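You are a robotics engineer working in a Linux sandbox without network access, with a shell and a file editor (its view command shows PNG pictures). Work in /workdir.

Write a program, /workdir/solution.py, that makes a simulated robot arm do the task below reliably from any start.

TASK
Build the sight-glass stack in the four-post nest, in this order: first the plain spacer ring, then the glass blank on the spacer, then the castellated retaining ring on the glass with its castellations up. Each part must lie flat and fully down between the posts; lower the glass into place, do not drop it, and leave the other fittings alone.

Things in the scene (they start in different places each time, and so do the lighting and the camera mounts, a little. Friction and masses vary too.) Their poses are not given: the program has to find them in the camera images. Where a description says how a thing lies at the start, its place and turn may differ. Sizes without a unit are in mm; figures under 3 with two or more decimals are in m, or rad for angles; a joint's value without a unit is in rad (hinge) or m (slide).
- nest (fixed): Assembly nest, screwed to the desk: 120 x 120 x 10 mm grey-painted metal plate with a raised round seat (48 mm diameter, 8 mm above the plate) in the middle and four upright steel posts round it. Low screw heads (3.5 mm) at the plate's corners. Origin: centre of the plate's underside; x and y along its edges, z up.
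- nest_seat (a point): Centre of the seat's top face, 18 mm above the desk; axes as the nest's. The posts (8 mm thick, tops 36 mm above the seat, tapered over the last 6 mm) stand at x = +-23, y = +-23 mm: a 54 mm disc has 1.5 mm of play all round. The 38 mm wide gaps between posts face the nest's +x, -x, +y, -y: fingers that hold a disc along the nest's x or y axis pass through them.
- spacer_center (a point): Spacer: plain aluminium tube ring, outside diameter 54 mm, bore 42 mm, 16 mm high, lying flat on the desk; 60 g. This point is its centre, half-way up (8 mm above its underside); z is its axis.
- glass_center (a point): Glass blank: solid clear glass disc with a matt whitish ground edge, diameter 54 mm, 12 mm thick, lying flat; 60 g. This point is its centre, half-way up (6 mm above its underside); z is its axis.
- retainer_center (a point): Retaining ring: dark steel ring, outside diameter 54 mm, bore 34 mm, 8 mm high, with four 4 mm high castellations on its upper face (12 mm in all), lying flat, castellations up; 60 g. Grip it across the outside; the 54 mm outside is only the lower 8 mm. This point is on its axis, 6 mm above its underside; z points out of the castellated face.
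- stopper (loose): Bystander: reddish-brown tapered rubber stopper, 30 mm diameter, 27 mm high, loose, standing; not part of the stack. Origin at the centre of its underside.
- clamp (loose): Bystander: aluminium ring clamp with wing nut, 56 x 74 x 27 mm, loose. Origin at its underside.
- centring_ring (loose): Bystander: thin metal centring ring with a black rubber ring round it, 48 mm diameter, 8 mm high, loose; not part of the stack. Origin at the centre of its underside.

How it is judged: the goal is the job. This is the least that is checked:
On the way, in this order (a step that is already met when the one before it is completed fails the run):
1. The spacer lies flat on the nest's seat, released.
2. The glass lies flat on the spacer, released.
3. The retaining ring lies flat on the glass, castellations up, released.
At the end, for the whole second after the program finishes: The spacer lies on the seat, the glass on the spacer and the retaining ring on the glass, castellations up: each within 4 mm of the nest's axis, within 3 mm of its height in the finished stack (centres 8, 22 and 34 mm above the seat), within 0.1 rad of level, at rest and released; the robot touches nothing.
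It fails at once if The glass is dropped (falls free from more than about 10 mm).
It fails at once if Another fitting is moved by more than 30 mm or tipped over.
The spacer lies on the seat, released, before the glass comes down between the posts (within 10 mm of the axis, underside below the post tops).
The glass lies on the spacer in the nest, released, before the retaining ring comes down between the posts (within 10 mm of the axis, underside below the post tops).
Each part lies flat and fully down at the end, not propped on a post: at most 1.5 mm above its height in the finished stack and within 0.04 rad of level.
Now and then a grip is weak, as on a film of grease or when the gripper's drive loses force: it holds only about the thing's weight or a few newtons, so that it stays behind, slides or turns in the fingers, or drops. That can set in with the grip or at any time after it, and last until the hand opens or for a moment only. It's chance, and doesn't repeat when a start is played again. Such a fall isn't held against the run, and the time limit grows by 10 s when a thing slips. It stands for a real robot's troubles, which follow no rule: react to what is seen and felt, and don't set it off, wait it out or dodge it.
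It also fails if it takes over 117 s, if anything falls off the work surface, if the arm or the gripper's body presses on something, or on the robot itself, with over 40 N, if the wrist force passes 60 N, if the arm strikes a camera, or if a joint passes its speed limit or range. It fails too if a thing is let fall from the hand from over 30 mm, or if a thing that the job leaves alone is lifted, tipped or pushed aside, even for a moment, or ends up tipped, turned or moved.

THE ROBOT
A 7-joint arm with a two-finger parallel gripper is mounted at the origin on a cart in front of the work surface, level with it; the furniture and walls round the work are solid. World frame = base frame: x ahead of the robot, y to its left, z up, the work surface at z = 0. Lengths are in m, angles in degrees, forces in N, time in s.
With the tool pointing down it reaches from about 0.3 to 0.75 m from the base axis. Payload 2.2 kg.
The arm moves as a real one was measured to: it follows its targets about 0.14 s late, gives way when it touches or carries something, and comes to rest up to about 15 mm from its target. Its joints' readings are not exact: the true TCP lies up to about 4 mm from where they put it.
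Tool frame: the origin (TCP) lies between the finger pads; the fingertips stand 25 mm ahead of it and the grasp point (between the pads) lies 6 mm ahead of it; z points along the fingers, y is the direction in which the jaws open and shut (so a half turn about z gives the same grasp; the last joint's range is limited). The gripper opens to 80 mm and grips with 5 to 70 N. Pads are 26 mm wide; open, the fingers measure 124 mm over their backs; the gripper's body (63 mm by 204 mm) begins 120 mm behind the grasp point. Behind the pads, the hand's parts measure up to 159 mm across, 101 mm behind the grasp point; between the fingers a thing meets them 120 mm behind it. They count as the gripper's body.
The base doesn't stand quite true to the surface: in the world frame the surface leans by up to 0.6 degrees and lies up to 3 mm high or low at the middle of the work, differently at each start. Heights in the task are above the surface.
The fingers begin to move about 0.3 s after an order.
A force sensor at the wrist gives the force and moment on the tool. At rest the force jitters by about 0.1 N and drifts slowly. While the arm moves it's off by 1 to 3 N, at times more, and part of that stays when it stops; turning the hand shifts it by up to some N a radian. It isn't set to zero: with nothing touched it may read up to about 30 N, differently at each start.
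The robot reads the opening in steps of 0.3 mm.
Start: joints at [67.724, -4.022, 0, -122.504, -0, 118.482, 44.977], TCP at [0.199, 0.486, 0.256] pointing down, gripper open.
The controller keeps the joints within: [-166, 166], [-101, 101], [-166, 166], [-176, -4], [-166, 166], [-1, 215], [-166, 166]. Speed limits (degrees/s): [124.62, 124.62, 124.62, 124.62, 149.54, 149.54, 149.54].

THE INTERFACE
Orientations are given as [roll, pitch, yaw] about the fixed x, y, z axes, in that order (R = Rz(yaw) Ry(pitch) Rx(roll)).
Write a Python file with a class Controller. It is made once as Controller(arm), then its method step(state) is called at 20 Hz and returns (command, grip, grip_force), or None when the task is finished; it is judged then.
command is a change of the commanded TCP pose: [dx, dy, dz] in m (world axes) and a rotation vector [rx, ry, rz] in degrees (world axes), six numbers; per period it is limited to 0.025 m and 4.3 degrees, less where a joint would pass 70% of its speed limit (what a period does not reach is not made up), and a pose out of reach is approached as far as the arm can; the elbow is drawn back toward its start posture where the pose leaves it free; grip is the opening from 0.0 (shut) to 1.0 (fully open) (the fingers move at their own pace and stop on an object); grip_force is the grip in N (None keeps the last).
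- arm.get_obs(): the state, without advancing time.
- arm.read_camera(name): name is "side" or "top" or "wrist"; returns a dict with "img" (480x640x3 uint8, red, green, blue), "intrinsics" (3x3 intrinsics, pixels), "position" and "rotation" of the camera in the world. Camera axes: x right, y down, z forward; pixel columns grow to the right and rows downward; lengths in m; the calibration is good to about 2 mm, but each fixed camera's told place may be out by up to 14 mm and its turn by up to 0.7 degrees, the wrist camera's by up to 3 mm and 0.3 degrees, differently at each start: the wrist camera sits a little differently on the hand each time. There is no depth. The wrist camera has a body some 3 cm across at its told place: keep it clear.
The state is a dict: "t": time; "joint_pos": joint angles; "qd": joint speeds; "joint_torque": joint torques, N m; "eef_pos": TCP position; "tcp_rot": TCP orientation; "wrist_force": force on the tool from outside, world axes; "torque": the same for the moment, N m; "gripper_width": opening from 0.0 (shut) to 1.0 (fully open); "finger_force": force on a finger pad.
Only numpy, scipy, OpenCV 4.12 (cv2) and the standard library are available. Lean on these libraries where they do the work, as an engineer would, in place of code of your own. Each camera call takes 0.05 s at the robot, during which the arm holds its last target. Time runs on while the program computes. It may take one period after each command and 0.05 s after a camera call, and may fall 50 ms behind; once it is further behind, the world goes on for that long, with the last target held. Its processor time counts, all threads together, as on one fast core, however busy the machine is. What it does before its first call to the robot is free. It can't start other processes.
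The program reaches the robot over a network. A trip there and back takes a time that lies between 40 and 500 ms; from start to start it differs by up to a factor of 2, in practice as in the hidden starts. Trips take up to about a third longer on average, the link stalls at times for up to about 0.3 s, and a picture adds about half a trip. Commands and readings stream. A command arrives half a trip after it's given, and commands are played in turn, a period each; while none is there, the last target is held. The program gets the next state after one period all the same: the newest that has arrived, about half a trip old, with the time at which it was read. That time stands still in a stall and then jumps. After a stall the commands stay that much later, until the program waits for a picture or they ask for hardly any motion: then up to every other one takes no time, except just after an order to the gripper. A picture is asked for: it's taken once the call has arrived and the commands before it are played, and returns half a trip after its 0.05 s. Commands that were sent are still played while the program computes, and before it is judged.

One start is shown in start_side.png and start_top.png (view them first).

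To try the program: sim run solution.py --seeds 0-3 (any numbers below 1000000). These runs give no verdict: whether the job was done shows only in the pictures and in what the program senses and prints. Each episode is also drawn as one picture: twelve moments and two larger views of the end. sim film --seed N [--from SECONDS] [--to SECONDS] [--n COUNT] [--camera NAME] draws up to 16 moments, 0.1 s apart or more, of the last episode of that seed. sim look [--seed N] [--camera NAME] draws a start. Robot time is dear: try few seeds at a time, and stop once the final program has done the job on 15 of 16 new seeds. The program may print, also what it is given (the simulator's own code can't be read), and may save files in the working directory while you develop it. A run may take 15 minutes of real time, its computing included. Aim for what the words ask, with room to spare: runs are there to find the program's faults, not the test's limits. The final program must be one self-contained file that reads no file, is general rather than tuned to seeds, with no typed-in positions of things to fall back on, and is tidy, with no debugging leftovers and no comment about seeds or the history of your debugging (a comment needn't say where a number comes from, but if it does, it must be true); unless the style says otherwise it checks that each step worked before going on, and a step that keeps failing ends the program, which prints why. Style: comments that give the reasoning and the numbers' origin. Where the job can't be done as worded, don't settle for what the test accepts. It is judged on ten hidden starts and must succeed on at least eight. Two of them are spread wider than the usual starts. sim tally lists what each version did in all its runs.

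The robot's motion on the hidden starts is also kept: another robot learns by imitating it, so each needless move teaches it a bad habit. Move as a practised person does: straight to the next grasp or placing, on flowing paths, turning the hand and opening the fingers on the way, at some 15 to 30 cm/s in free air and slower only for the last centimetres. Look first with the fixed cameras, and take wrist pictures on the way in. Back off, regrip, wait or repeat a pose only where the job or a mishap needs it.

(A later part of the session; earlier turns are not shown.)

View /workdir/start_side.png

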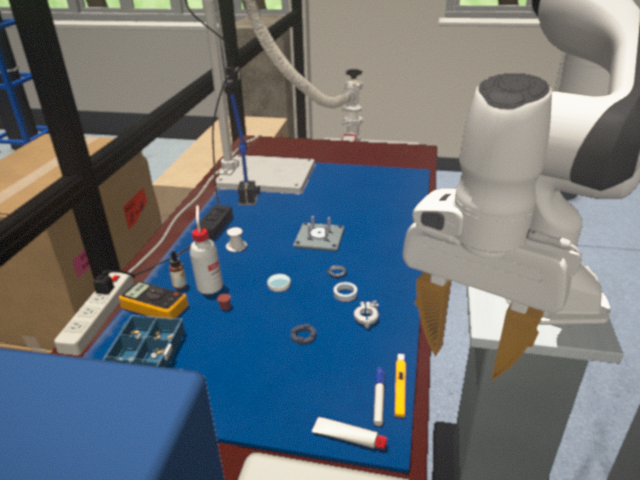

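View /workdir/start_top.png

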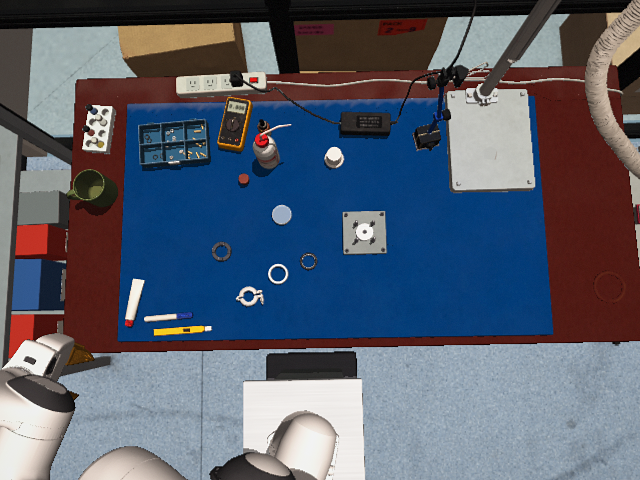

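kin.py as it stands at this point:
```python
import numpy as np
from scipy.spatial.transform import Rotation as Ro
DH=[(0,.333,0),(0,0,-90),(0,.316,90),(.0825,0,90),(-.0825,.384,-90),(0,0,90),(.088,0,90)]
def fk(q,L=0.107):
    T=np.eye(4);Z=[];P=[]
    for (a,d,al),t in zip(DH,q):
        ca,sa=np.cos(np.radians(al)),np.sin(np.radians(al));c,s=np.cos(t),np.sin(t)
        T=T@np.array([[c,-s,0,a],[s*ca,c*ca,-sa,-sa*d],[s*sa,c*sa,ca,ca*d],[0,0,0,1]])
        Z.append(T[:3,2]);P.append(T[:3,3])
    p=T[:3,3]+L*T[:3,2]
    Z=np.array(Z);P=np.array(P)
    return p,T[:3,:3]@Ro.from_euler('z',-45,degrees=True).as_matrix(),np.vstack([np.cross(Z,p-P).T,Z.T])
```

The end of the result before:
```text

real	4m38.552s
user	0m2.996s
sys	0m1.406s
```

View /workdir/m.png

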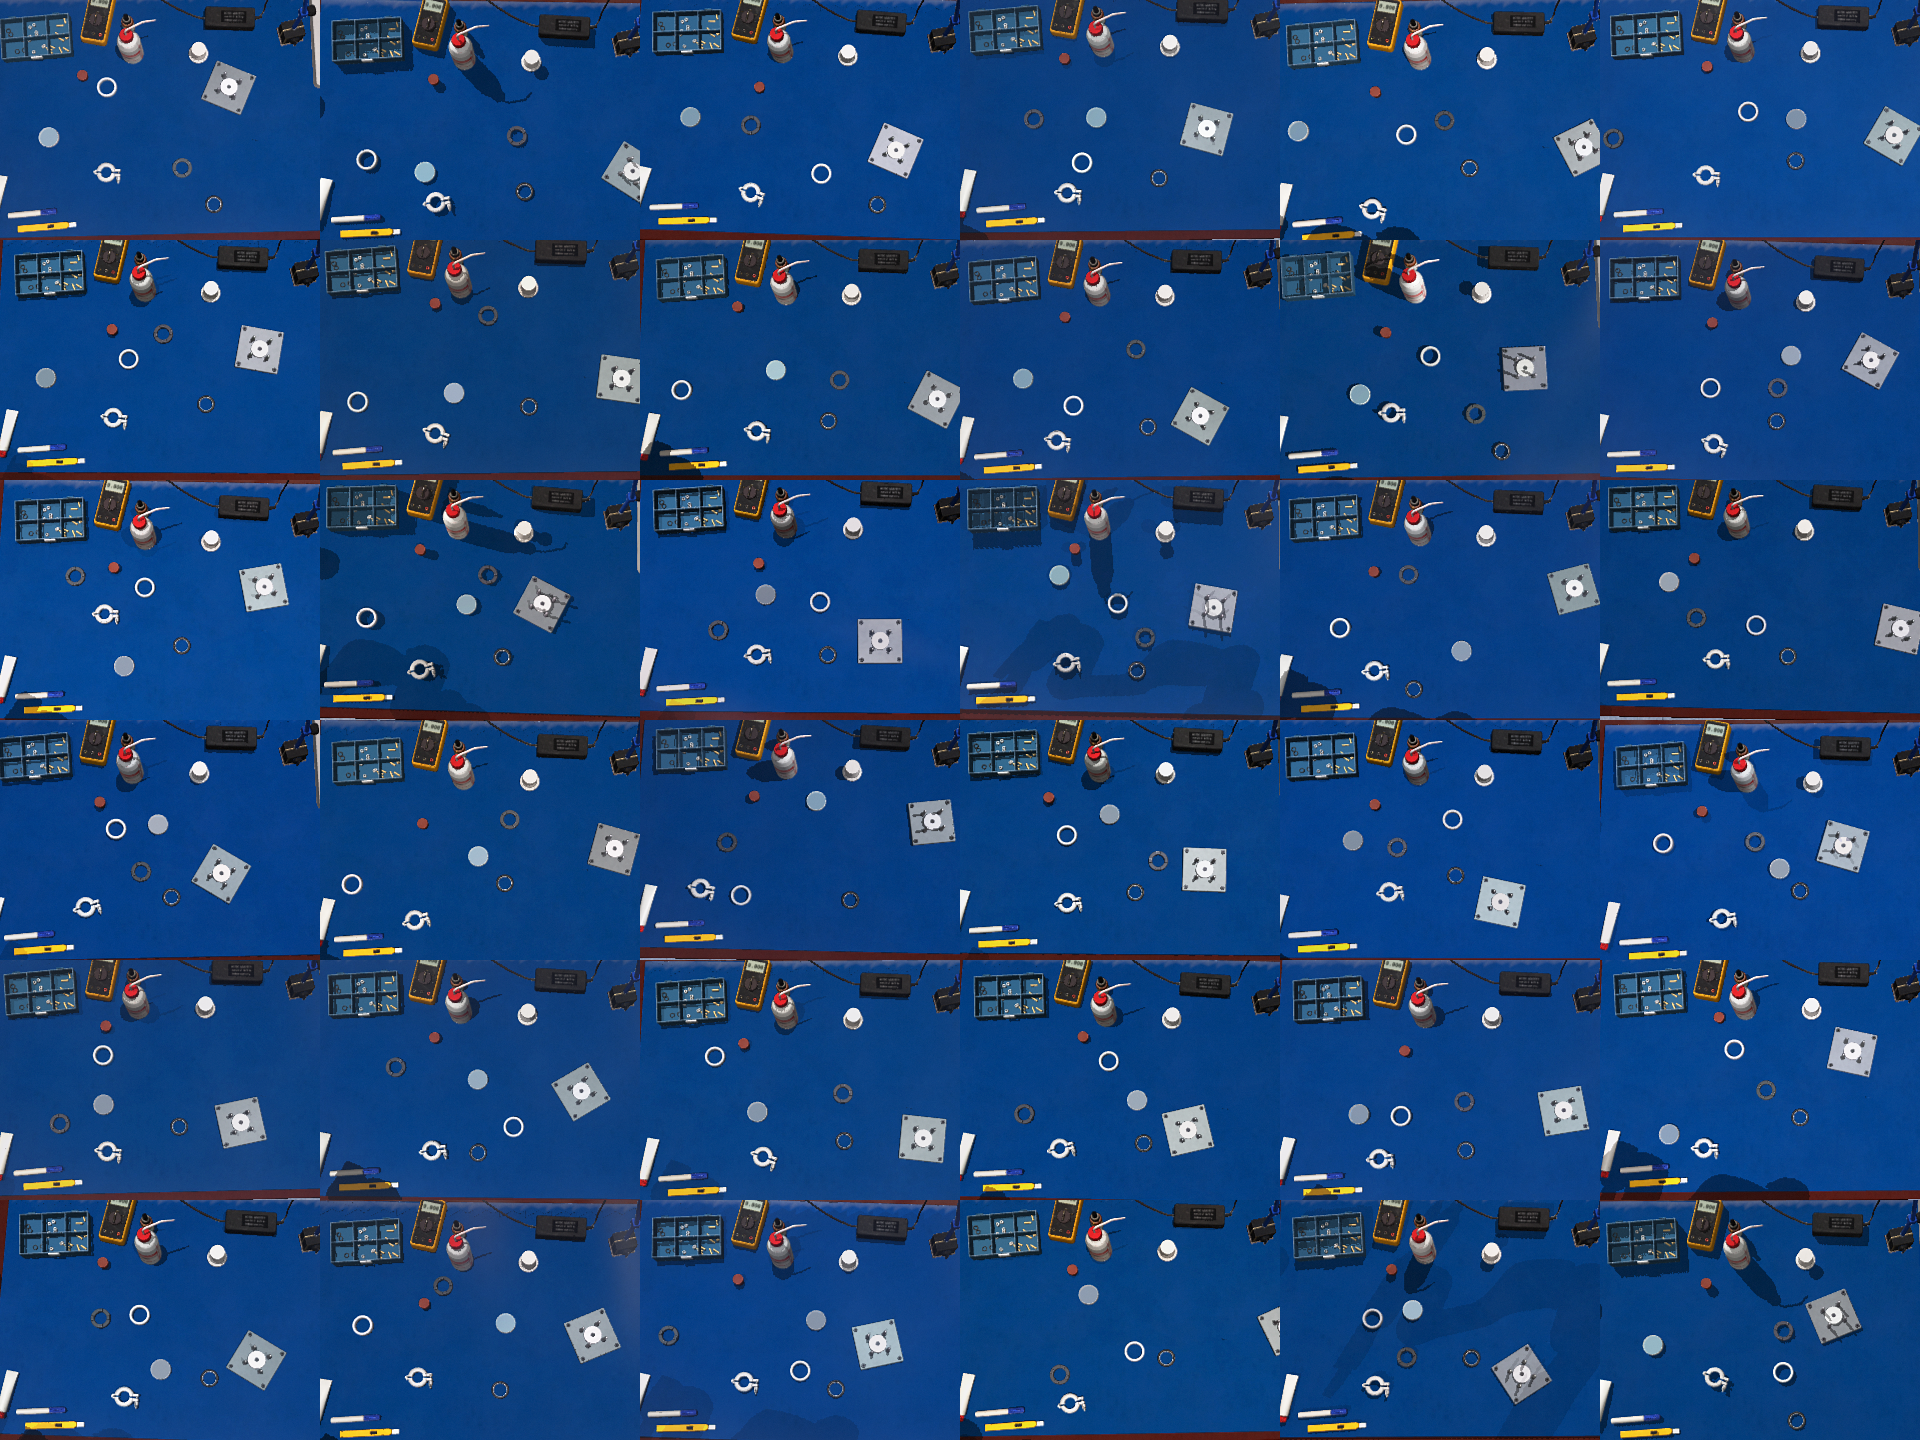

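```bash
cd /workdir; cat > model.py <<'E'
# offline stand-in for the arm, fitted to the probe log (for tuning only)
import numpy as np
from scipy.spatial.transform import Rotation as Ro
from kin import DH
MS=[4.97,.647,3.229,3.588,1.226,1.667,.7355+.9]
CM=np.array([[.0039,.0021,-.0476],[-.0031,-.0287,.0035],[.0275,.0393,-.0665],[-.0532,.1044,.0275],[-.012,.0411,-.0384],[.0601,-.0141,-.0105],[.003,-.002,.11]])
IN=np.array([[.7,.7,.009],[.008,.028,.026],[.037,.036,.011],[.026,.02,.028],[.0355,.029,.0086],[.002,.0044,.0054],[.02,.018,.008]])
R45=Ro.from_euler('z',-45,degrees=True).as_matrix()
def frames(q):
    T=np.eye(4);out=[]
    for (a,d,al),t in zip(DH,q):
        ca,sa=np.cos(np.radians(al)),np.sin(np.radians(al));c,s=np.cos(t),np.sin(t)
        T=T@np.array([[c,-s,0,a],[s*ca,c*ca,-sa,-sa*d],[s*sa,c*sa,ca,ca*d],[0,0,0,1]]);out.append(T)
    return np.array(out)
def jac(F,p): return np.vstack([np.cross(F[:,:3,2],p-F[:,:3,3]).T,F[:,:3,2].T])
def tcp(F,L=.2873): return F[6,:3,3]+L*F[6,:3,2],F[6,:3,:3]@R45
def mass(F):
    M=np.eye(7)*.1;G=np.zeros(7)
    for i in range(7):
        R=F[i,:3,:3];J=jac(F,F[i,:3,3]+R@CM[i]);J[:,i+1:]=0
        M+=MS[i]*J[:3].T@J[:3]+J[3:].T@R@np.diag(IN[i])@R.T@J[3:];G+=MS[i]*9.81*J[2]
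    return M,G
KQ=np.diag([40,30,50,25,35,25,10.]);KX=np.diag([400,400,400,15,15,15.]);DQ=np.diag([4,6,5,5,3,2,1.]);DX=np.diag([37,37,37,2,2,2.])
def KD(F):
    J=jac(F,tcp(F,.107)[0]);return KQ+J.T@KX@J,DQ+J.T@DX@J
Q0=np.radians([67.724,-4.022,0,-122.504,0,118.482,44.977])
def ik(q,p,R,k=.02,w=np.ones(7),it=2):
    for i in range(it):
        F=frames(q);pp,RR=tcp(F);J=jac(F,pp);Ji=np.linalg.pinv(J)
        q=q+Ji@np.r_[p-pp,Ro.from_matrix(R@RR.T).as_rotvec()]
        if i==0:q=q+(np.eye(7)-Ji@J)@(k*w*(Q0-q))
    return q
E
cat > an3.py <<'E'
import pickle,numpy as np
from model import *
np.set_printoptions(precision=2,suppress=True,linewidth=220)
log,pics=pickle.load(open('d/p1.pkl','rb'))
Q=np.radians([l[0]['joint_pos'] for l in log]);QD=np.radians([l[0]['qd'] for l in log]);T=np.array([l[0]['t'] for l in log]);TAU=np.array([l[0]['joint_torque'] for l in log])
for k,w in((.02,np.ones(7)),(.02,np.r_[0,1,1,1,1,1,0]),(.04,np.r_[0,1,1,1,1,1,0]),(.04,np.r_[0,0,1,0,0,0,0]),(.05,np.r_[0,0,1,0,0,0,0])):
    q=Q0.copy();o=[]
    for st,p,y,g in log:
        q=ik(q,p,Ro.from_euler('xyz',[180,0,y],degrees=True).as_matrix(),k,w);o.append(q)
    o=np.array(o);I=[60,70,100,150,190,240,275,325,360,480,700,800]
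    print(k,w,np.degrees(o[np.array(I)-8,2]))
print(np.degrees(Q[I,2]))
for i in list(range(52,110,6))+list(range(140,195,8))+list(range(228,280,8))+list(range(310,620,20))+list(range(686,846,8)):
    st,p,y,g=log[i];p,y=log[i-6][1:3];F=frames(Q[i]);pp,R=tcp(F);J=jac(F,pp);K,D=KD(F)
    e=np.r_[p-pp,(Ro.from_euler('xyz',[180,0,y],degrees=True)*Ro.from_matrix(R).inv()).as_rotvec()]
    ke=K@np.linalg.pinv(J)@e-D@QD[i]
    print(i,np.degrees(QD[i]),'Ke',ke,'tau-G-Ke',TAU[i]-mass(F)[1]-ke)
E
python3 an3.py
```

```text
0.02 [1. 1. 1. 1. 1. 1. 1.] [-20.72 -20.23 -18.   -23.79 -20.53 -32.59 -30.98 -31.36 -34.39 -35.61 -39.03 -29.74]
0.02 [0 1 1 1 1 1 0] [-15.77 -13.96  -9.15 -11.12  -5.51  -9.4   -5.73   0.71   0.51   0.14  -3.84  -1.26]
0.04 [0 1 1 1 1 1 0] [-11.46  -8.97  -4.06  -5.76  -1.47  -4.95  -1.93   2.59   1.31   0.1   -2.96  -0.36]
0.04 [0 0 1 0 0 0 0] [-12.36 -10.16  -5.48  -8.32  -3.79  -7.02  -3.46   1.91   1.     0.08  -3.    -0.49]
0.05 [0 0 1 0 0 0 0] [-10.75  -8.4   -3.93  -6.78  -2.56  -5.6   -2.33   2.2    0.96   0.03  -2.64  -0.28]
[-14.37 -12.22  -6.96  -9.16  -4.44  -8.08  -4.44   3.03   2.16   0.99  -4.03  -1.63]
52 [-0.38  0.02  0.61  0.36 -0.05 -0.23  0.06] Ke [-0.41 -0.19  0.14  1.35  0.9  -0.35 -0.18] tau-G-Ke [-0.88  0.46  0.49 -0.23 -0.24 -0.03  0.02]
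58 [-1.38 -0.04  1.59  0.1  -0.04  0.01  0.01] Ke [-0.68 -0.11 -0.27  1.43  0.89 -0.34 -0.15] tau-G-Ke [-0.79  0.34  1.03 -0.28 -0.34 -0.02 -0.  ]
64 [-4.6  -0.02  4.67  0.32 -0.04 -0.01  0.02] Ke [-0.33 -0.25 -0.64  1.45  0.56 -0.31 -0.11] tau-G-Ke [-1.    0.33  1.3  -0.28 -0.43 -0.02  0.02]
70 [-4.08 -0.02  4.3   0.19  0.03 -0.1   0.02] Ke [-0.25 -0.37 -0.73  1.48  0.19 -0.28 -0.05] tau-G-Ke [-1.05  0.37  1.41 -0.31 -0.43 -0.04  0.02]
76 [-0.02 -0.01  0.08  0.01 -0.03  0.04 -0.05] Ke [-0.39 -0.43 -0.52  1.44 -0.26 -0.28  0.03] tau-G-Ke [-0.94  0.33  1.23 -0.26 -0.35 -0.04  0.01]
82 [-3.49  3.95  3.57 -0.09  0.02  1.32 -0.09] Ke [-0.23  3.71 -0.64 -1.87 -0.17  0.5   0.01] tau-G-Ke [-1.16 -1.41  1.38  0.99 -0.57 -0.16  0.05]
88 [-3.29 13.15  3.68 -2.96  0.01 14.38 -0.02] Ke [-0.17 -0.06 -0.6  -0.47  0.04  0.45 -0.02] tau-G-Ke [-1.1  -0.5   1.24  0.3  -0.57 -0.12  0.06]
94 [-2.34  1.71  2.58  0.1   0.03  1.49  0.03] Ke [-0.26 -1.72 -0.82  0.56 -0.14  0.43  0.02] tau-G-Ke [-1.12  0.34  1.42 -0.27 -0.57 -0.03  0.04]
100 [-2.2  -0.05  2.26 -0.01 -0.86  0.07 -0.03] Ke [-0.11 -1.31 -0.8   0.38 -0.25  0.37  0.08] tau-G-Ke [-1.22  0.38  1.53 -0.3  -0.6  -0.04  0.06]
106 [-1.82  0.02  1.88 -0.12 -0.78  0.09 -0.05] Ke [-0.1  -1.42 -0.8   0.45 -0.26  0.38  0.15] tau-G-Ke [-1.21  0.43  1.5  -0.34 -0.59 -0.05  0.05]
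140 [ 0.01 -0.05  0.26  0.39 -0.04 -0.29  0.3 ] Ke [-0.98 -0.13 -0.35  1.52  0.93 -0.36  0.39] tau-G-Ke [-0.4   0.4   0.71 -0.3  -0.34 -0.01 -0.01]
148 [-2.33  0.02  2.82  0.09  0.    0.04  0.35] Ke [-0.93 -0.29 -0.87  1.61  0.63 -0.33  0.36] tau-G-Ke [-0.72  0.45  1.37 -0.36 -0.6  -0.01  0.02]
156 [-2.49 -0.01  3.06  0.13 -0.04  0.    0.43] Ke [-0.66 -0.37 -1.11  1.6   0.1  -0.3   0.35] tau-G-Ke [-0.86  0.43  1.68 -0.36 -0.72 -0.02  0.04]
164 [-1.08 -0.    1.61  0.05 -1.06  0.04  0.67] Ke [-0.71  0.42 -1.14  0.98 -0.12 -0.24  0.35] tau-G-Ke [-0.94  0.19  1.74 -0.17 -0.74 -0.03  0.05]
172 [-1.93 11.38  2.62 -3.05 -0.51 14.15  0.28] Ke [-0.51  1.08 -0.99 -1.08 -0.02  0.36  0.31] tau-G-Ke [-1.01 -0.02  1.61  0.03 -0.85 -0.07  0.08]
180 [-1.33  1.22  1.8   0.1  -1.04  1.32  0.69] Ke [-0.56 -1.6  -1.13  0.45  0.01  0.4   0.31] tau-G-Ke [-1.03  0.36  1.66 -0.3  -0.86 -0.01  0.08]
188 [-1.14  0.    1.51 -0.06 -0.99  0.    0.6 ] Ke [-0.54 -1.33 -1.07  0.35 -0.01  0.38  0.31] tau-G-Ke [-1.01  0.47  1.67 -0.38 -0.84 -0.04  0.08]
228 [ 0.15  0.03  0.04  0.03  0.06 -0.01  0.15] Ke [-0.48 -2.48 -0.52 -0.38  0.6   0.27  0.4 ] tau-G-Ke [-0.64  0.4   1.09 -0.29 -0.31 -0.04  0.  ]
236 [-2.15  0.02  2.55 -0.02  0.01 -0.01  0.43] Ke [-0.71 -2.58 -1.16 -0.31  0.43  0.3   0.36] tau-G-Ke [-1.04  0.43  1.57 -0.31 -0.47 -0.06  0.02]
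244 [-0.36  0.01  0.33  0.03 -0.    0.04 -0.07] Ke [-0.51 -2.77 -0.95 -0.19 -0.09  0.35  0.37] tau-G-Ke [-1.02  0.41  1.48 -0.29 -0.45 -0.05  0.01]
252 [-1.78  0.03  1.99 -3.77  0.01  5.2   0.03] Ke [-0.47 -0.4  -1.07 -1.34 -0.12  0.35  0.35] tau-G-Ke [-1.19  0.25  1.6  -0.16 -0.52 -0.07  0.04]
260 [-1.83  9.47  2.31 -6.74 -0.06 15.42 -0.06] Ke [-0.53  1.18 -0.96 -0.76  0.07  0.47  0.32] tau-G-Ke [-1.06 -0.43  1.48  0.34 -0.62 -0.12  0.04]
268 [-1.32  0.02  1.26  0.01 -0.05  0.34  0.13] Ke [-0.49 -1.17 -1.07  0.45 -0.09  0.38  0.33] tau-G-Ke [-1.12  0.46  1.6  -0.34 -0.63 -0.07  0.06]
276 [-1.03 -0.02  1.07 -0.01 -0.4   0.06  0.31] Ke [-0.47 -1.2  -1.13  0.47 -0.22  0.38  0.33] tau-G-Ke [-1.13  0.41  1.66 -0.3  -0.64 -0.05  0.06]
310 [-0.05 -0.16  0.09 -0.5   0.04  0.07 -0.81] Ke [ 0.09 -1.47  0.01 -0.2  -0.22  0.06 -0.24] tau-G-Ke [ 0.48 -0.01  0.08 -0.37 -0.08 -0.12 -0.15]
330 [ 0.13  0.05 -0.07 -0.07  0.02  0.03  0.01] Ke [ 0.24 -1.76  0.19 -0.44 -0.29 -0.01 -0.32] tau-G-Ke [ 0.62  0.33 -0.68 -0.26 -0.16 -0.06 -0.04]
350 [ 0.51  9.01 -0.54  0.   -0.04  7.21  0.  ] Ke [ 0.18 -1.15  0.31  0.44 -0.6   0.46 -0.27] tau-G-Ke [ 0.69  0.3  -0.78 -0.24 -0.09 -0.08 -0.05]
370 [ 0.   -0.01 -0.02 -0.02  0.    0.13  0.09] Ke [ 0.22 -0.33  0.27  0.31 -0.65  0.39 -0.26] tau-G-Ke [ 0.63  0.32 -0.76 -0.25 -0.09 -0.05 -0.04]
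390 [ 0.26 -0.04 -0.24  0.09  0.01  0.04  0.08] Ke [ 0.19 -0.15  0.29  0.68 -0.68  0.39 -0.25] tau-G-Ke [ 0.66  0.3  -0.77 -0.23 -0.08 -0.05 -0.04]
410 [ 0.2  -0.02 -0.23 -0.01  0.04 -0.   -0.  ] Ke [ 0.19 -0.    0.29  1.11 -0.71  0.4  -0.23] tau-G-Ke [ 0.66  0.31 -0.79 -0.27 -0.07 -0.06 -0.06]
430 [ 0.18  0.   -0.18  0.09 -0.01 -0.    0.05] Ke [ 0.18  0.26  0.28  1.19 -0.72  0.36 -0.22] tau-G-Ke [ 0.67  0.33 -0.77 -0.16 -0.08 -0.03 -0.04]
450 [ 0.14  0.06 -0.12 -0.   -0.04  0.02 -0.06] Ke [ 0.17  0.1   0.27  0.77 -0.71  0.31 -0.22] tau-G-Ke [ 0.67  0.35 -0.76 -0.22 -0.09 -0.04 -0.05]
470 [ 0.06 -0.02 -0.12 -0.1   0.02 -0.02 -0.04] Ke [ 0.2  -0.02  0.28  0.34 -0.73  0.25 -0.24] tau-G-Ke [ 0.64  0.35 -0.77 -0.22 -0.08 -0.06 -0.04]
490 [ 0.05 -0.05 -0.07 -0.   -0.04  0.04  0.  ] Ke [ 0.24 -0.1   0.32 -0.11 -0.72  0.19 -0.24] tau-G-Ke [ 0.61  0.31 -0.81 -0.22 -0.1  -0.05 -0.05]
510 [ 0.11  0.   -0.09 -0.07 -0.06 -0.01  0.04] Ke [ 0.24 -0.14  0.35 -0.11 -0.67  0.2  -0.14] tau-G-Ke [ 0.59  0.35 -0.78 -0.24 -0.09 -0.06 -0.05]
530 [ 0.    0.01 -0.01  0.06  0.05 -0.01 -0.02] Ke [ 0.27 -0.13  0.38 -0.18 -0.64  0.18 -0.04] tau-G-Ke [ 0.58  0.33 -0.76 -0.22 -0.09 -0.05 -0.05]
550 [-0.1   0.12  0.08 -0.04  0.01 -0.02  0.03] Ke [ 0.2  -0.18  0.31 -0.15 -0.59  0.2   0.05] tau-G-Ke [ 0.63  0.37 -0.68 -0.26 -0.08 -0.07 -0.04]
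570 [-0.06  0.   -0.03 -0.12 -0.    0.02  0.04] Ke [ 0.08 -0.15  0.18 -0.12 -0.64  0.19 -0.04] tau-G-Ke [ 0.6   0.34 -0.66 -0.26 -0.09 -0.06 -0.03]
590 [-0.02 -0.07  0.1   0.05 -0.03  0.01  0.03] Ke [-0.01 -0.1   0.07 -0.15 -0.69  0.18 -0.12] tau-G-Ke [ 0.55  0.31 -0.53 -0.21 -0.09 -0.04 -0.05]
610 [-0.01  0.02 -0.02  0.01  0.02  0.08  0.01] Ke [-0.03 -0.11  0.05 -0.1  -0.75  0.19 -0.21] tau-G-Ke [ 0.4   0.33 -0.46 -0.23 -0.06 -0.04 -0.04]
686 [-0.82  2.85  0.07  1.74 -0.02  0.69 -0.97] Ke [-0.28 -0.47 -0.3   1.49 -0.16  0.42 -0.32] tau-G-Ke [-0.44  0.29  0.73 -0.21 -0.1  -0.04 -0.05]
694 [ 0.04  0.12  0.32 -0.08 -0.04  0.02 -0.05] Ke [-0.54  0.09 -0.53  1.21 -0.14  0.32 -0.32] tau-G-Ke [-0.85  0.35  1.18 -0.24 -0.17 -0.06 -0.04]
702 [ 0.01  0.   -0.02  0.04  0.08 -0.02 -0.06] Ke [-0.58  0.12 -0.57  1.16 -0.22  0.31 -0.31] tau-G-Ke [-0.88  0.31  1.19 -0.2  -0.15 -0.04 -0.03]
710 [-1.04  1.28  0.89 -0.04 -0.03  1.51  0.02] Ke [-0.51  1.08 -0.62  0.58 -0.16  0.42 -0.33] tau-G-Ke [-0.97  0.08  1.24 -0.07 -0.2  -0.08 -0.03]
718 [-0.83  2.48  0.85  0.03 -0.03  2.39  0.01] Ke [-0.55  0.78 -0.62  0.68 -0.1   0.43 -0.33] tau-G-Ke [-0.91  0.06  1.23 -0.06 -0.24 -0.08 -0.02]
726 [-0.8   2.25  0.83  0.06 -0.    2.16  0.05] Ke [-0.57  0.77 -0.6   0.69 -0.07  0.42 -0.33] tau-G-Ke [-0.91  0.13  1.21 -0.09 -0.26 -0.07 -0.01]
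734 [-0.69  2.38  0.63 -0.11 -0.03  2.33  0.04] Ke [-0.58  0.69 -0.54  0.78 -0.04  0.43 -0.34] tau-G-Ke [-0.91  0.2   1.15 -0.16 -0.28 -0.08  0.  ]
742 [-0.53  2.22  0.45 -0.09 -0.01  2.3   0.03] Ke [-0.6   0.82 -0.5   0.75 -0.01  0.42 -0.35] tau-G-Ke [-0.87  0.1   1.11 -0.1  -0.31 -0.07 -0.  ]
750 [-0.54  2.35  0.49  0.01  0.04  2.31 -0.03] Ke [-0.62  0.9  -0.48  0.77  0.01  0.44 -0.35] tau-G-Ke [-0.86  0.    1.09 -0.03 -0.34 -0.08  0.01]
758 [-0.42 -0.11  0.37 -0.01  0.07  0.05  0.05] Ke [-0.64  2.12 -0.43  0.26  0.03  0.51 -0.36] tau-G-Ke [-0.84 -0.12  1.07  0.03 -0.39 -0.08  0.01]
766 [-0.42  0.1   0.24  0.07 -0.06  0.16 -0.07] Ke [-0.61  3.63 -0.36 -0.45  0.05  0.68 -0.36] tau-G-Ke [-0.85 -0.08  1.02  0.07 -0.42 -0.07  0.02]
774 [-0.43  0.07  0.24  0.01 -0.07  0.08  0.05] Ke [-0.58  4.76 -0.32 -0.96  0.05  0.81 -0.37] tau-G-Ke [-0.87  0.24  1.01 -0.03 -0.45 -0.04  0.02]
782 [-0.2   0.09  0.27 -0.08  0.08 -0.02 -0.  ] Ke [-0.61  4.73 -0.36 -0.92  0.01  0.83 -0.36] tau-G-Ke [-0.83  0.29  1.06 -0.07 -0.45 -0.05  0.02]
790 [ 0.02 -0.01  0.03 -0.04 -0.    0.04  0.03] Ke [-0.59  4.77 -0.34 -0.96 -0.03  0.81 -0.36] tau-G-Ke [-0.83  0.25  1.05 -0.05 -0.45 -0.04  0.02]
798 [-0.18 -0.    0.18  0.01  0.02 -0.04 -0.01] Ke [-0.56  4.49 -0.35 -0.83 -0.05  0.78 -0.36] tau-G-Ke [-0.86  0.41  1.07 -0.12 -0.45 -0.02  0.02]
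806 [-0.14  0.02  0.07  0.04 -0.04 -0.04  0.05] Ke [-0.52  2.26 -0.38  0.19 -0.14  0.51 -0.34] tau-G-Ke [-0.88  0.61  1.1  -0.28 -0.4   0.    0.02]
814 [-0.09 -0.04  0.16  0.35 -0.04 -0.92 -0.05] Ke [-0.51 -1.45 -0.5   1.85 -0.26  0.13 -0.31] tau-G-Ke [-0.88  1.41  1.24 -0.71 -0.31  0.07 -0.01]
822 [-0.05 -1.43  0.09  1.87  0.01 -3.63 -0.02] Ke [-0.61 -3.25 -0.68  1.37 -0.35 -0.39 -0.28] tau-G-Ke [-0.9   0.91  1.27 -0.45 -0.23  0.02 -0.02]
830 [-0.11 -2.07  0.17  0.09 -0.   -1.67  0.04] Ke [-0.58 -2.02 -0.67  0.78 -0.4  -0.36 -0.28] tau-G-Ke [-0.91  0.32  1.29 -0.13 -0.22 -0.01 -0.02]
838 [-0.11  0.04  0.07  0.08 -0.02  0.03  0.03] Ke [-0.55 -2.17 -0.64  0.82 -0.41 -0.32 -0.28] tau-G-Ke [-0.92  0.31  1.26 -0.14 -0.22 -0.04 -0.01]
```

```bash
cd /workdir; cat >> model.py <<'E'
FR=np.array([1.1,1.3,.55,1.15,.35,.38,.33]);BI=np.array([-.25,-.7,0,.3,0,.03,0]);VI=np.zeros(7)
class Sim:
    def __init__(s,q=Q0,f=FR,b=BI,v=VI,k=.018):
        s.q=q.copy();s.qd=q.copy();s.v=np.zeros(7);s.p,s.R=tcp(frames(q));s.f=f;s.b=b;s.vi=v;s.k=k;s.fr=np.zeros(7)
    def play(s,c):
        q0=s.qd
        if c is not None:
            s.p=s.p+c[:3];s.R=Ro.from_rotvec(np.radians(c[3:])).as_matrix()@s.R
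            s.qd=ik(s.qd,s.p,s.R,s.k,np.r_[0,1,1,1,1,1,0])
        F=frames(s.q);M,_=mass(F);K,D=KD(F);h=.01;A=M+h*(D+np.diag(s.vi));Ai=np.linalg.inv(A)
        for i in range(5):
            v=Ai@(M@s.v+h*(K@(q0+(s.qd-q0)*(i+1)/5-s.q)-s.b+s.fr))
            for it in range(6):
                for j in range(7):
                    n=min(max(s.fr[j]-v[j]/(Ai[j,j]*h),-s.f[j]),s.f[j]);v+=Ai[:,j]*h*(n-s.fr[j]);s.fr[j]=n
            s.v=v;s.q=s.q+h*v
    def state(s):
        p,R=tcp(frames(s.q));return dict(joint_pos=np.degrees(s.q),qd=np.degrees(s.v),eef_pos=p,tcp_rot=Ro.from_matrix(R).as_euler('xyz',degrees=True))
E
cat > fit.py <<'E'
import pickle,numpy as np
from model import *
from scipy.optimize import least_squares
np.set_printoptions(precision=2,suppress=True,linewidth=220)
log,pics=pickle.load(open('d/p1.pkl','rb'));log=log[:750]
Q=np.radians([l[0]['joint_pos'] for l in log]);T=np.array([l[0]['t'] for l in log]);P=np.array([l[0]['eef_pos'] for l in log]);V=np.array([l[0]['qd'] for l in log])
pt=sorted(p['st']['t'] for p in pics[3:])
def run(x):
    s=Sim(f=x[:7],b=x[7:14],k=x[14]/100);o=[];t=1.0583+.17+x[15]/10;ts=[];pp,py=log[0][1:3];pi=0
    for i,(st,p,y,g) in enumerate(log):
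        if pi<len(pt) and st['t']>=pt[pi]-1e-6:
            tn=pt[pi]+.22+x[15]/10;pi+=1
            for _ in range(7): s.play(None);t+=(tn-t)/(7-_);ts.append(t);o.append(s.q)
        s.play(np.r_[p-pp,0,0,y-py]);pp,py=p,y;t+=.05;ts.append(t);o.append(s.q)
    o=np.array(o);return np.array([np.interp(T,ts,o[:,j]) for j in range(7)]).T
w=1/(1+(np.abs(V).max(1)/5)**2)
def res(x):
    q=run(x);p=np.array([tcp(frames(a))[0] for a in q])
    return (np.c_[np.degrees(q-Q)*[.5,3,.5,3,3,3,1],(p-P)*1000]*w[:,None]).ravel()
x=np.r_[FR,BI,1.8,.5]
r=least_squares(res,x,diff_step=None,x_scale=.1,loss='soft_l1',max_nfev=12,jac=lambda x:(lambda r0:np.array([(res(x+.03*e)-r0)/.03 for e in np.eye(16)]).T)(res(x)))
print(r.x);e=r.fun.reshape(-1,10);print(np.sqrt((e**2).mean(0)));print(e[50::25])
E
time OMP_NUM_THREADS=1 python3 fit.py
```

```bash
cd /workdir; python3 -c "
import pickle,cv2,numpy as np
log,pics=pickle.load(open('d/p1.pkl','rb'))
a=cv2.resize(pics[0]['img'][90:320,190:400,::-1],None,fx=4,fy=4,interpolation=cv2.INTER_CUBIC)
b=cv2.resize(pics[1]['img'][140:370,140:400,::-1],None,fx=4,fy=4,interpolation=cv2.INTER_CUBIC)
cv2.imwrite('m.png',np.hstack([a,b]))
a=cv2.resize(pics[11]['img'][50:360,190:510,::-1],None,fx=3,fy=3,interpolation=cv2.INTER_CUBIC)
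b=cv2.resize(pics[8]['img'][150:305,280:440,::-1],None,fx=6,fy=6,interpolation=cv2.INTER_CUBIC)
cv2.imwrite('m2.png',np.hstack([a,b]))
"
```

View /workdir/m.png

View /workdir/m2.png

```text
[ 1.17  1.48  0.48  0.96  1.    0.42  0.39 -0.34 -1.02 -0.01  0.23  0.14 -0.    0.02  2.95  1.35]
[0.09 0.2  0.08 0.15 0.15 0.13 0.05 0.41 0.25 0.56]
[[-0.01  0.22 -0.02  0.27  0.01 -0.06 -0.    0.61 -0.35 -0.04]
 [ 0.34 -0.46 -0.31 -0.27 -0.25  0.09  0.01 -0.16  0.29  1.29]
 [ 0.29 -0.28 -0.26 -0.32 -0.   -0.15  0.01 -0.75 -0.    0.4 ]
 [ 0.02 -0.03 -0.03  0.    0.09 -0.01 -0.01  0.08 -0.12  0.14]
 [ 0.01 -0.37 -0.01 -0.11 -0.13  0.01  0.01  0.14 -0.14  1.26]
 [-0.01 -0.38  0.01  0.01  0.   -0.33  0.01 -0.06  0.1   1.43]
 [-0.07 -0.18  0.09 -0.33 -0.14 -0.    0.05 -0.64  0.2  -0.19]
 [-0.02 -0.28  0.02  0.19 -0.11 -0.24  0.06  0.3  -0.24  1.4 ]
 [ 0.04 -0.24 -0.06  0.15 -0.1  -0.23 -0.01  0.09 -0.68  1.22]
 [ 0.06 -0.31 -0.08 -0.08 -0.05 -0.34 -0.03 -0.49 -0.51  0.83]
 [ 0.   -0.01 -0.   -0.01  0.    0.    0.   -0.02  0.01  0.01]
 [ 0.09  0.23 -0.09  0.25  0.02  0.35  0.03  1.1   0.11  0.19]
 [-0.   -0.02  0.   -0.02  0.    0.07  0.01  0.06  0.    0.03]
 [-0.04  0.14  0.05 -0.11  0.02  0.05  0.03 -0.43  0.07 -0.57]
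 [-0.06  0.14  0.06 -0.11  0.02  0.04  0.03 -0.45  0.05 -0.58]
 [-0.05  0.14  0.06  0.11  0.02 -0.01  0.03  0.14 -0.01 -0.12]
 [-0.05  0.14  0.05  0.11  0.02 -0.01  0.03  0.14  0.   -0.12]
 [-0.04  0.14  0.04  0.11  0.02 -0.01  0.03  0.14  0.   -0.12]
 [-0.03  0.14  0.03  0.11  0.02 -0.01  0.03  0.15  0.04 -0.12]
 [-0.03  0.14  0.03  0.11  0.02 -0.01  0.03  0.14  0.07 -0.13]
 [-0.02  0.14  0.03  0.11  0.02 -0.01  0.03  0.15  0.08 -0.12]
 [-0.02  0.13  0.02  0.1   0.02 -0.01  0.03  0.13 -0.11 -0.12]
 [-0.02  0.14  0.02  0.11  0.02 -0.01  0.03  0.13 -0.11 -0.12]
 [-0.02  0.14  0.02  0.11  0.02 -0.01  0.03  0.14 -0.11 -0.12]
 [-0.02  0.14  0.02  0.11  0.02 -0.01  0.03  0.13 -0.11 -0.12]
 [-0.    0.06 -0.01  0.01 -0.01  0.03 -0.02 -0.02 -0.22 -0.11]
 [ 0.09 -0.   -0.09 -0.15 -0.09  0.22 -0.15 -0.18 -0.1  -0.19]
 [ 0.12 -0.11 -0.12 -0.13 -0.08 -0.08 -0.13 -0.42 -0.07  0.  ]]

real	13m34.872s
user	13m31.600s
sys	0m0.298s
```

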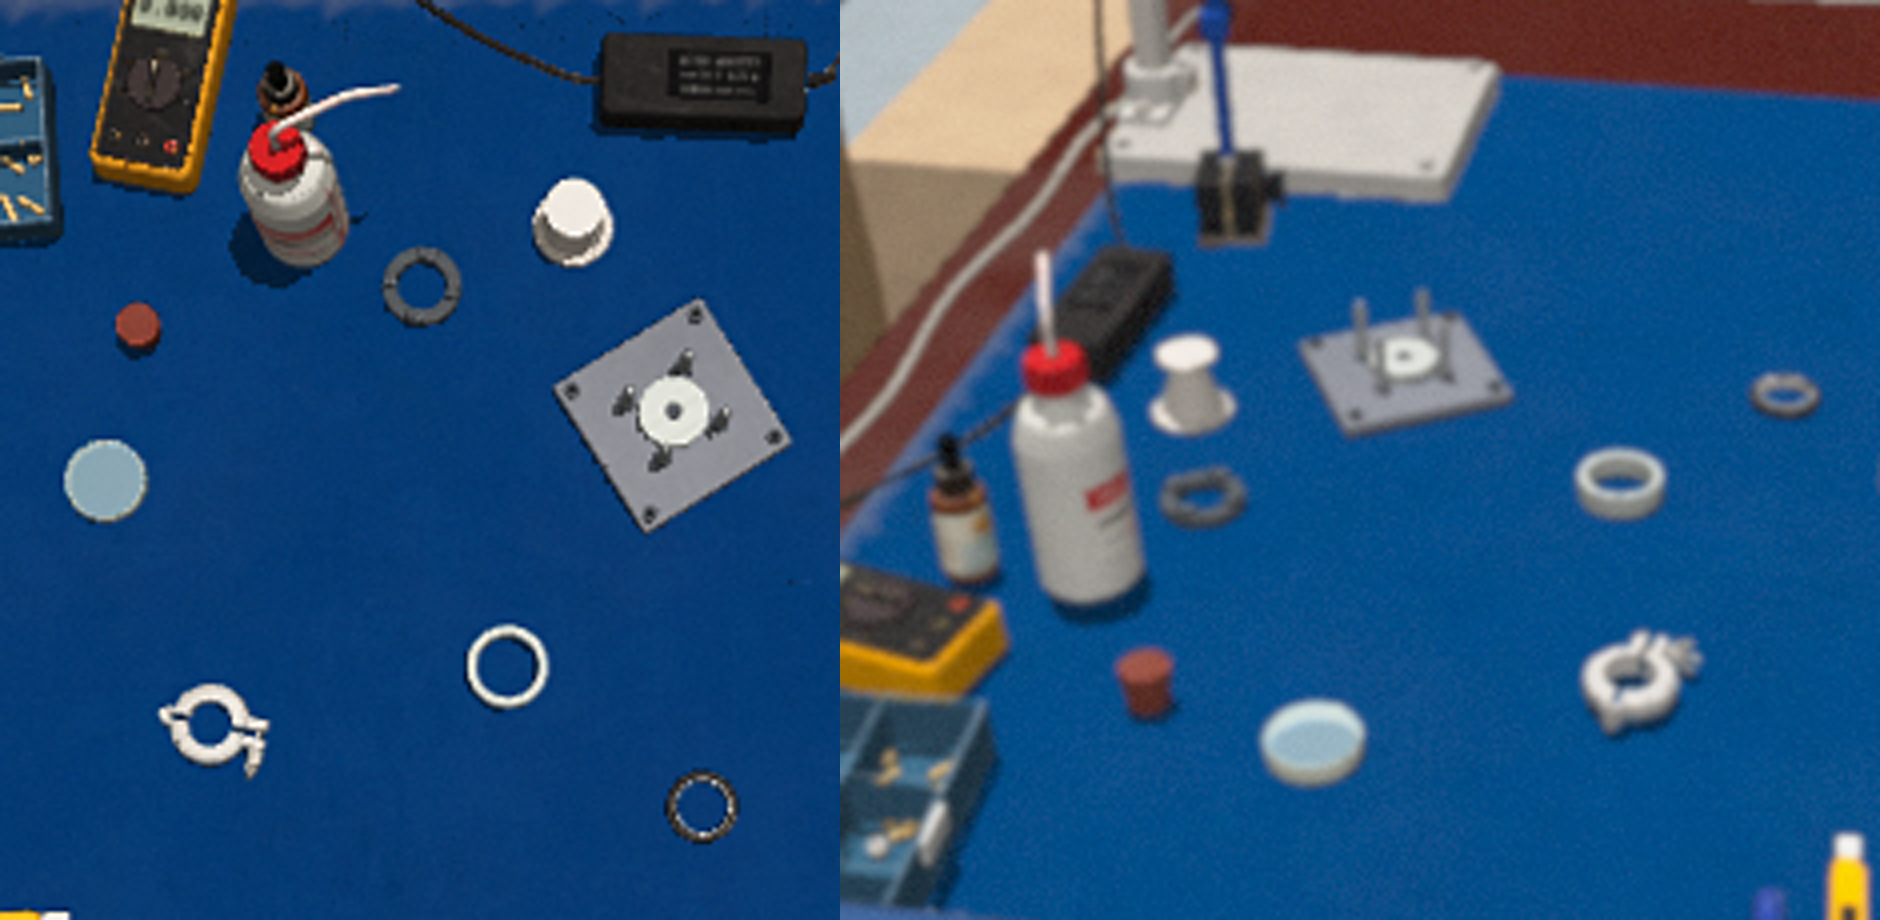

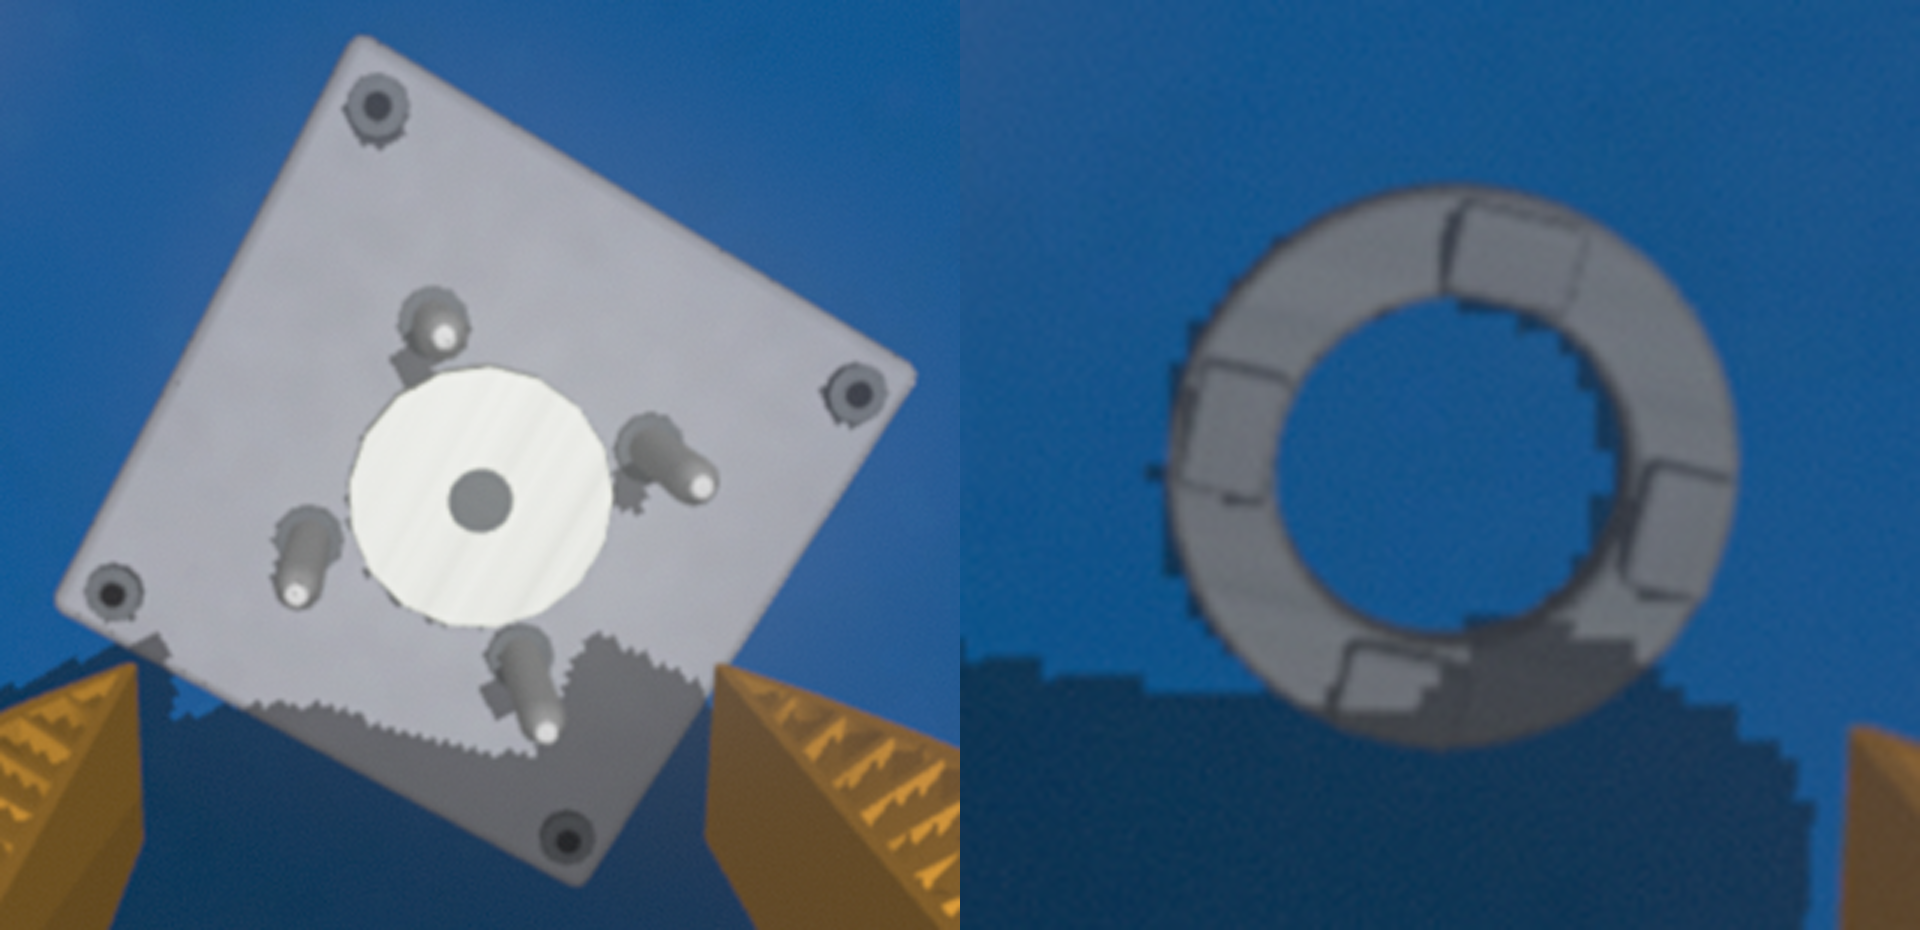

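```bash
cd /workdir; sed -i 's/^FR=.*/FR=np.array([1.17,1.48,.48,.96,1.,.42,.39]);BI=np.array([-.34,-1.02,0,.23,.14,0,.02]);VI=np.zeros(7)/; s/k=.018)/k=.0295)/' model.py
cat > servo.py <<'E'
import numpy as np
from collections import deque
from scipy.spatial.transform import Rotation
DT=.05
P=dict(g=.9,th=.15,al=.25,sw=1.,swt=0.,lead=0.,acc=0.)
DH=((0,.333,0),(0,0,-90),(0,.316,90),(.0825,0,90),(-.0825,.384,-90),(0,0,90),(.088,0,90))
FL=.107;WT=.3123
def jacobians(q):
    T=np.eye(4);F=[]
    for (a,d,al),t in zip(DH,q):
        ca,sa,c,s=np.cos(np.radians(al)),np.sin(np.radians(al)),np.cos(t),np.sin(t)
        T=T@np.array([[c,-s,0,a],[s*ca,c*ca,-sa,-sa*d],[s*sa,c*sa,ca,ca*d],[0,0,0,1]]);F.append(T)
    F=np.array(F);z,o=F[:,:3,2],F[:,:3,3]
    return [np.vstack([np.cross(z,o[6]+L*z[6]-o).T,z.T]) for L in (FL,WT)]
KQ=np.diag([40,30,50,25,35,25,10.]);KX=np.diag([400,400,400,15,15,15.])
FR=np.array([1.17,1.48,.48,.96,1.,.42,.39]);BI=np.array([-.34,-1.02,0,.23,.14,0,.02])
def down(yaw): return Rotation.from_euler('xyz',[np.pi,0,yaw])
def tip(st):
    R=Rotation.from_euler('xyz',st['tcp_rot'],degrees=True);return st['eef_pos']+R.apply([0,0,.025])
class Servo:
    def __init__(s,st,d):
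        s.q0=np.radians(st['joint_pos']);s.q=s.q0.copy()
        s.cp=st['eef_pos'].copy();s.cR=Rotation.from_euler('xyz',st['tcp_rot'],degrees=True)
        s.ref=np.r_[tip(st),np.radians(st['tcp_rot'][2])];s.p=s.ref[:3].copy();s.R=s.cR
        s.s=np.zeros(7);s.trim=np.zeros(2);s.h=deque([s.p[:2]]*(d+3),d+3);s.v=np.zeros(3)
    def command(s,ref,st,fb):
        if fb:
            exp=np.mean(list(s.h)[:5],0)
            s.trim+=P['al']*(np.clip(exp-tip(st)[:2],-.01,.01)-s.trim)
        else: s.trim*=.9
        s.ref=ref;p=ref[:3]+np.r_[s.trim,0];s.h.append(p[:2])
        u=ref[:2]/np.linalg.norm(ref[:2]);t=np.array([-u[1],u[0]])
        sw=P['sw']*u*(u@s.trim)+P['swt']*t*(t@s.trim)
        R=Rotation.from_rotvec(np.r_[sw[1],-sw[0],0]/WT)*down(ref[3])
        Jf,J=jacobians(s.q);Ji=np.linalg.pinv(J)
        pull=.03*(s.q0-s.q)*[0,1,1,1,1,1,0]
        tw=np.r_[p-s.p,(R*s.R.inv()).as_rotvec()]
        dq=Ji@(tw-J@pull)+pull
        s.q+=dq;s.p,s.R=p,R
        s.s=np.clip(s.s+np.clip(dq/np.radians(P['th']),-.5,.5),-1,1)
        off=J@np.linalg.solve(KQ+Jf.T@KX@Jf,BI+P['g']*FR*s.s)+P['lead']*tw/DT
        R2=Rotation.from_rotvec(off[3:])*R;p2=p+off[:3]-R2.apply([0,0,.025])
        c=np.r_[p2-s.cp,np.degrees((R2*s.cR.inv()).as_rotvec())];s.cp,s.cR=p2,R2
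        return c
E
cat > tune.py <<'E'
import numpy as np,sys,servo,model
from servo import *
from multiprocessing import Pool
np.set_printoptions(precision=2,suppress=True,linewidth=220)
def sm(u): u=np.clip(u,0,1);return u**3*(10-15*u+6*u*u)
def trial(a):
    seed,par=a;servo.P.update(par);r=np.random.default_rng(seed)
    A=np.r_[r.uniform(.4,.68),r.uniform(-.05,.35),0,r.uniform(-.6,1.2)];B=np.r_[r.uniform(.4,.65),r.uniform(-.38,-.1),.08,r.uniform(-.8,.5)]
    if seed%2: A,B=np.r_[B[:2],.03,B[3]],np.r_[A[:2],.06,A[3]]
    q=model.Q0
    for i in range(150):q=model.ik(q,A[:3]+[0,0,.025],down(A[3]).as_matrix(),.03,np.r_[0,1,1,1,1,1,0])
    S=model.Sim(q,model.FR*r.uniform(.75,1.25,7),model.BI+r.normal(0,.2,7)*model.FR);dl=r.integers(3,9)
    sv=Servo(S.state(),dl+3+r.integers(-1,2));sv.q0=model.Q0;sts=[S.state()]*dl;tr=[]
    def go(ref,fb):
        S.play(sv.command(ref,sts[-dl],fb));sts.append(S.state());tr.append(np.r_[tip(sts[-1]),(sts[-1]['tcp_rot'][:2]-[180,0]+180)%360-180])
    Th=max(np.linalg.norm((B-A)[:2])/.17,.8);T=.3+Th+par['tail'];top=B[2]+par['arc']
    for t in np.arange(1,T/DT+1)*DT:
        ref=A+(B-A)*sm((t-.3)/Th);ref[2]=A[2]+(top-A[2])*sm(t/.9)+(B[2]-top)*sm((t-T+.9)/.9);go(ref,False)
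    for i in range(dl+2):S.play(None);sts.append(S.state())
    e0=tip(sts[-1])[:2]-B[:2];C=B.copy();C[:2]+=r.normal(0,.002,2);tr.clear()
    for t in np.arange(1,70)*DT:
        ref=B+(C-B)*sm(t/.5);ref[2]=max(B[2]-par['v']*(t*t/.8 if t<.4 else t-.2),B[2]-.06);go(ref,t>par['t0'])
    tr=np.array(tr);u=B[:2]/np.linalg.norm(B[:2]);o=list([e0@u,e0@[-u[1],u[0]]])
    for dz in (.025,.04,.055):
        i=np.argmax(tr[:,2]<B[2]-dz);e=tr[i,:2]-C[:2];o+=[e@u,e@[-u[1],u[0]]]
    return np.r_[np.array(o)*1000,np.hypot(*tr[i,3:]),(tr[-1,2]-B[2]+.06)*1000]
if __name__=='__main__':
  base=dict(servo.P,tail=.2,arc=.02,v=.04,t0=.3)
  with Pool(4) as p:
    for ch in eval(sys.argv[1]):
        o=np.array(p.map(trial,[(s,{**base,**ch}) for s in range(40)]));print(ch,'rms',np.sqrt((o**2).mean(0)),'max',np.abs(o).max(0),flush=True)
E
time OMP_NUM_THREADS=1 python3 tune.py "[{},dict(g=0),dict(al=0),dict(sw=0),dict(swt=1),dict(al=.4),dict(th=.4),dict(th=.05),dict(arc=0),dict(tail=.45),dict(t0=0),dict(t0=.6),dict(g=.7),dict(lead=.05)]"
```

```text
multiprocessing.pool.RemoteTraceback: 
"""
Traceback (most recent call last):
  File "/workdir/tune.py", line 13, in trial
    sv=Servo(S.state(),dl+3+r.integers(-1,2));sv.q0=model.Q0;sts=[S.state()]*dl;tr=[]
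  File "/workdir/servo.py", line 25, in __init__
    s.s=np.zeros(7);s.trim=np.zeros(2);s.h=deque([s.p[:2]]*(d+3),d+3);s.v=np.zeros(3)
                                           ~~~~~^^^^^^^^^^^^^^^^^^^^^
TypeError: an integer is required
"""

The above exception was the direct cause of the following exception:

Traceback (most recent call last):
  File "/workdir/tune.py", line 31, in <module>
    o=np.array(p.map(trial,[(s,{**base,**ch}) for s in range(40)]));print(ch,'rms',np.sqrt((o**2).mean(0)),'max',np.abs(o).max(0),flush=True)
               ~~~~~^^^^^^^^^^^^^^^^^^^^^^^^^^^^^^^^^^^^^^^^^^^^^^
TypeError: an integer is required

real	0m2.487s
user	0m4.806s
sys	0m0.309s
```

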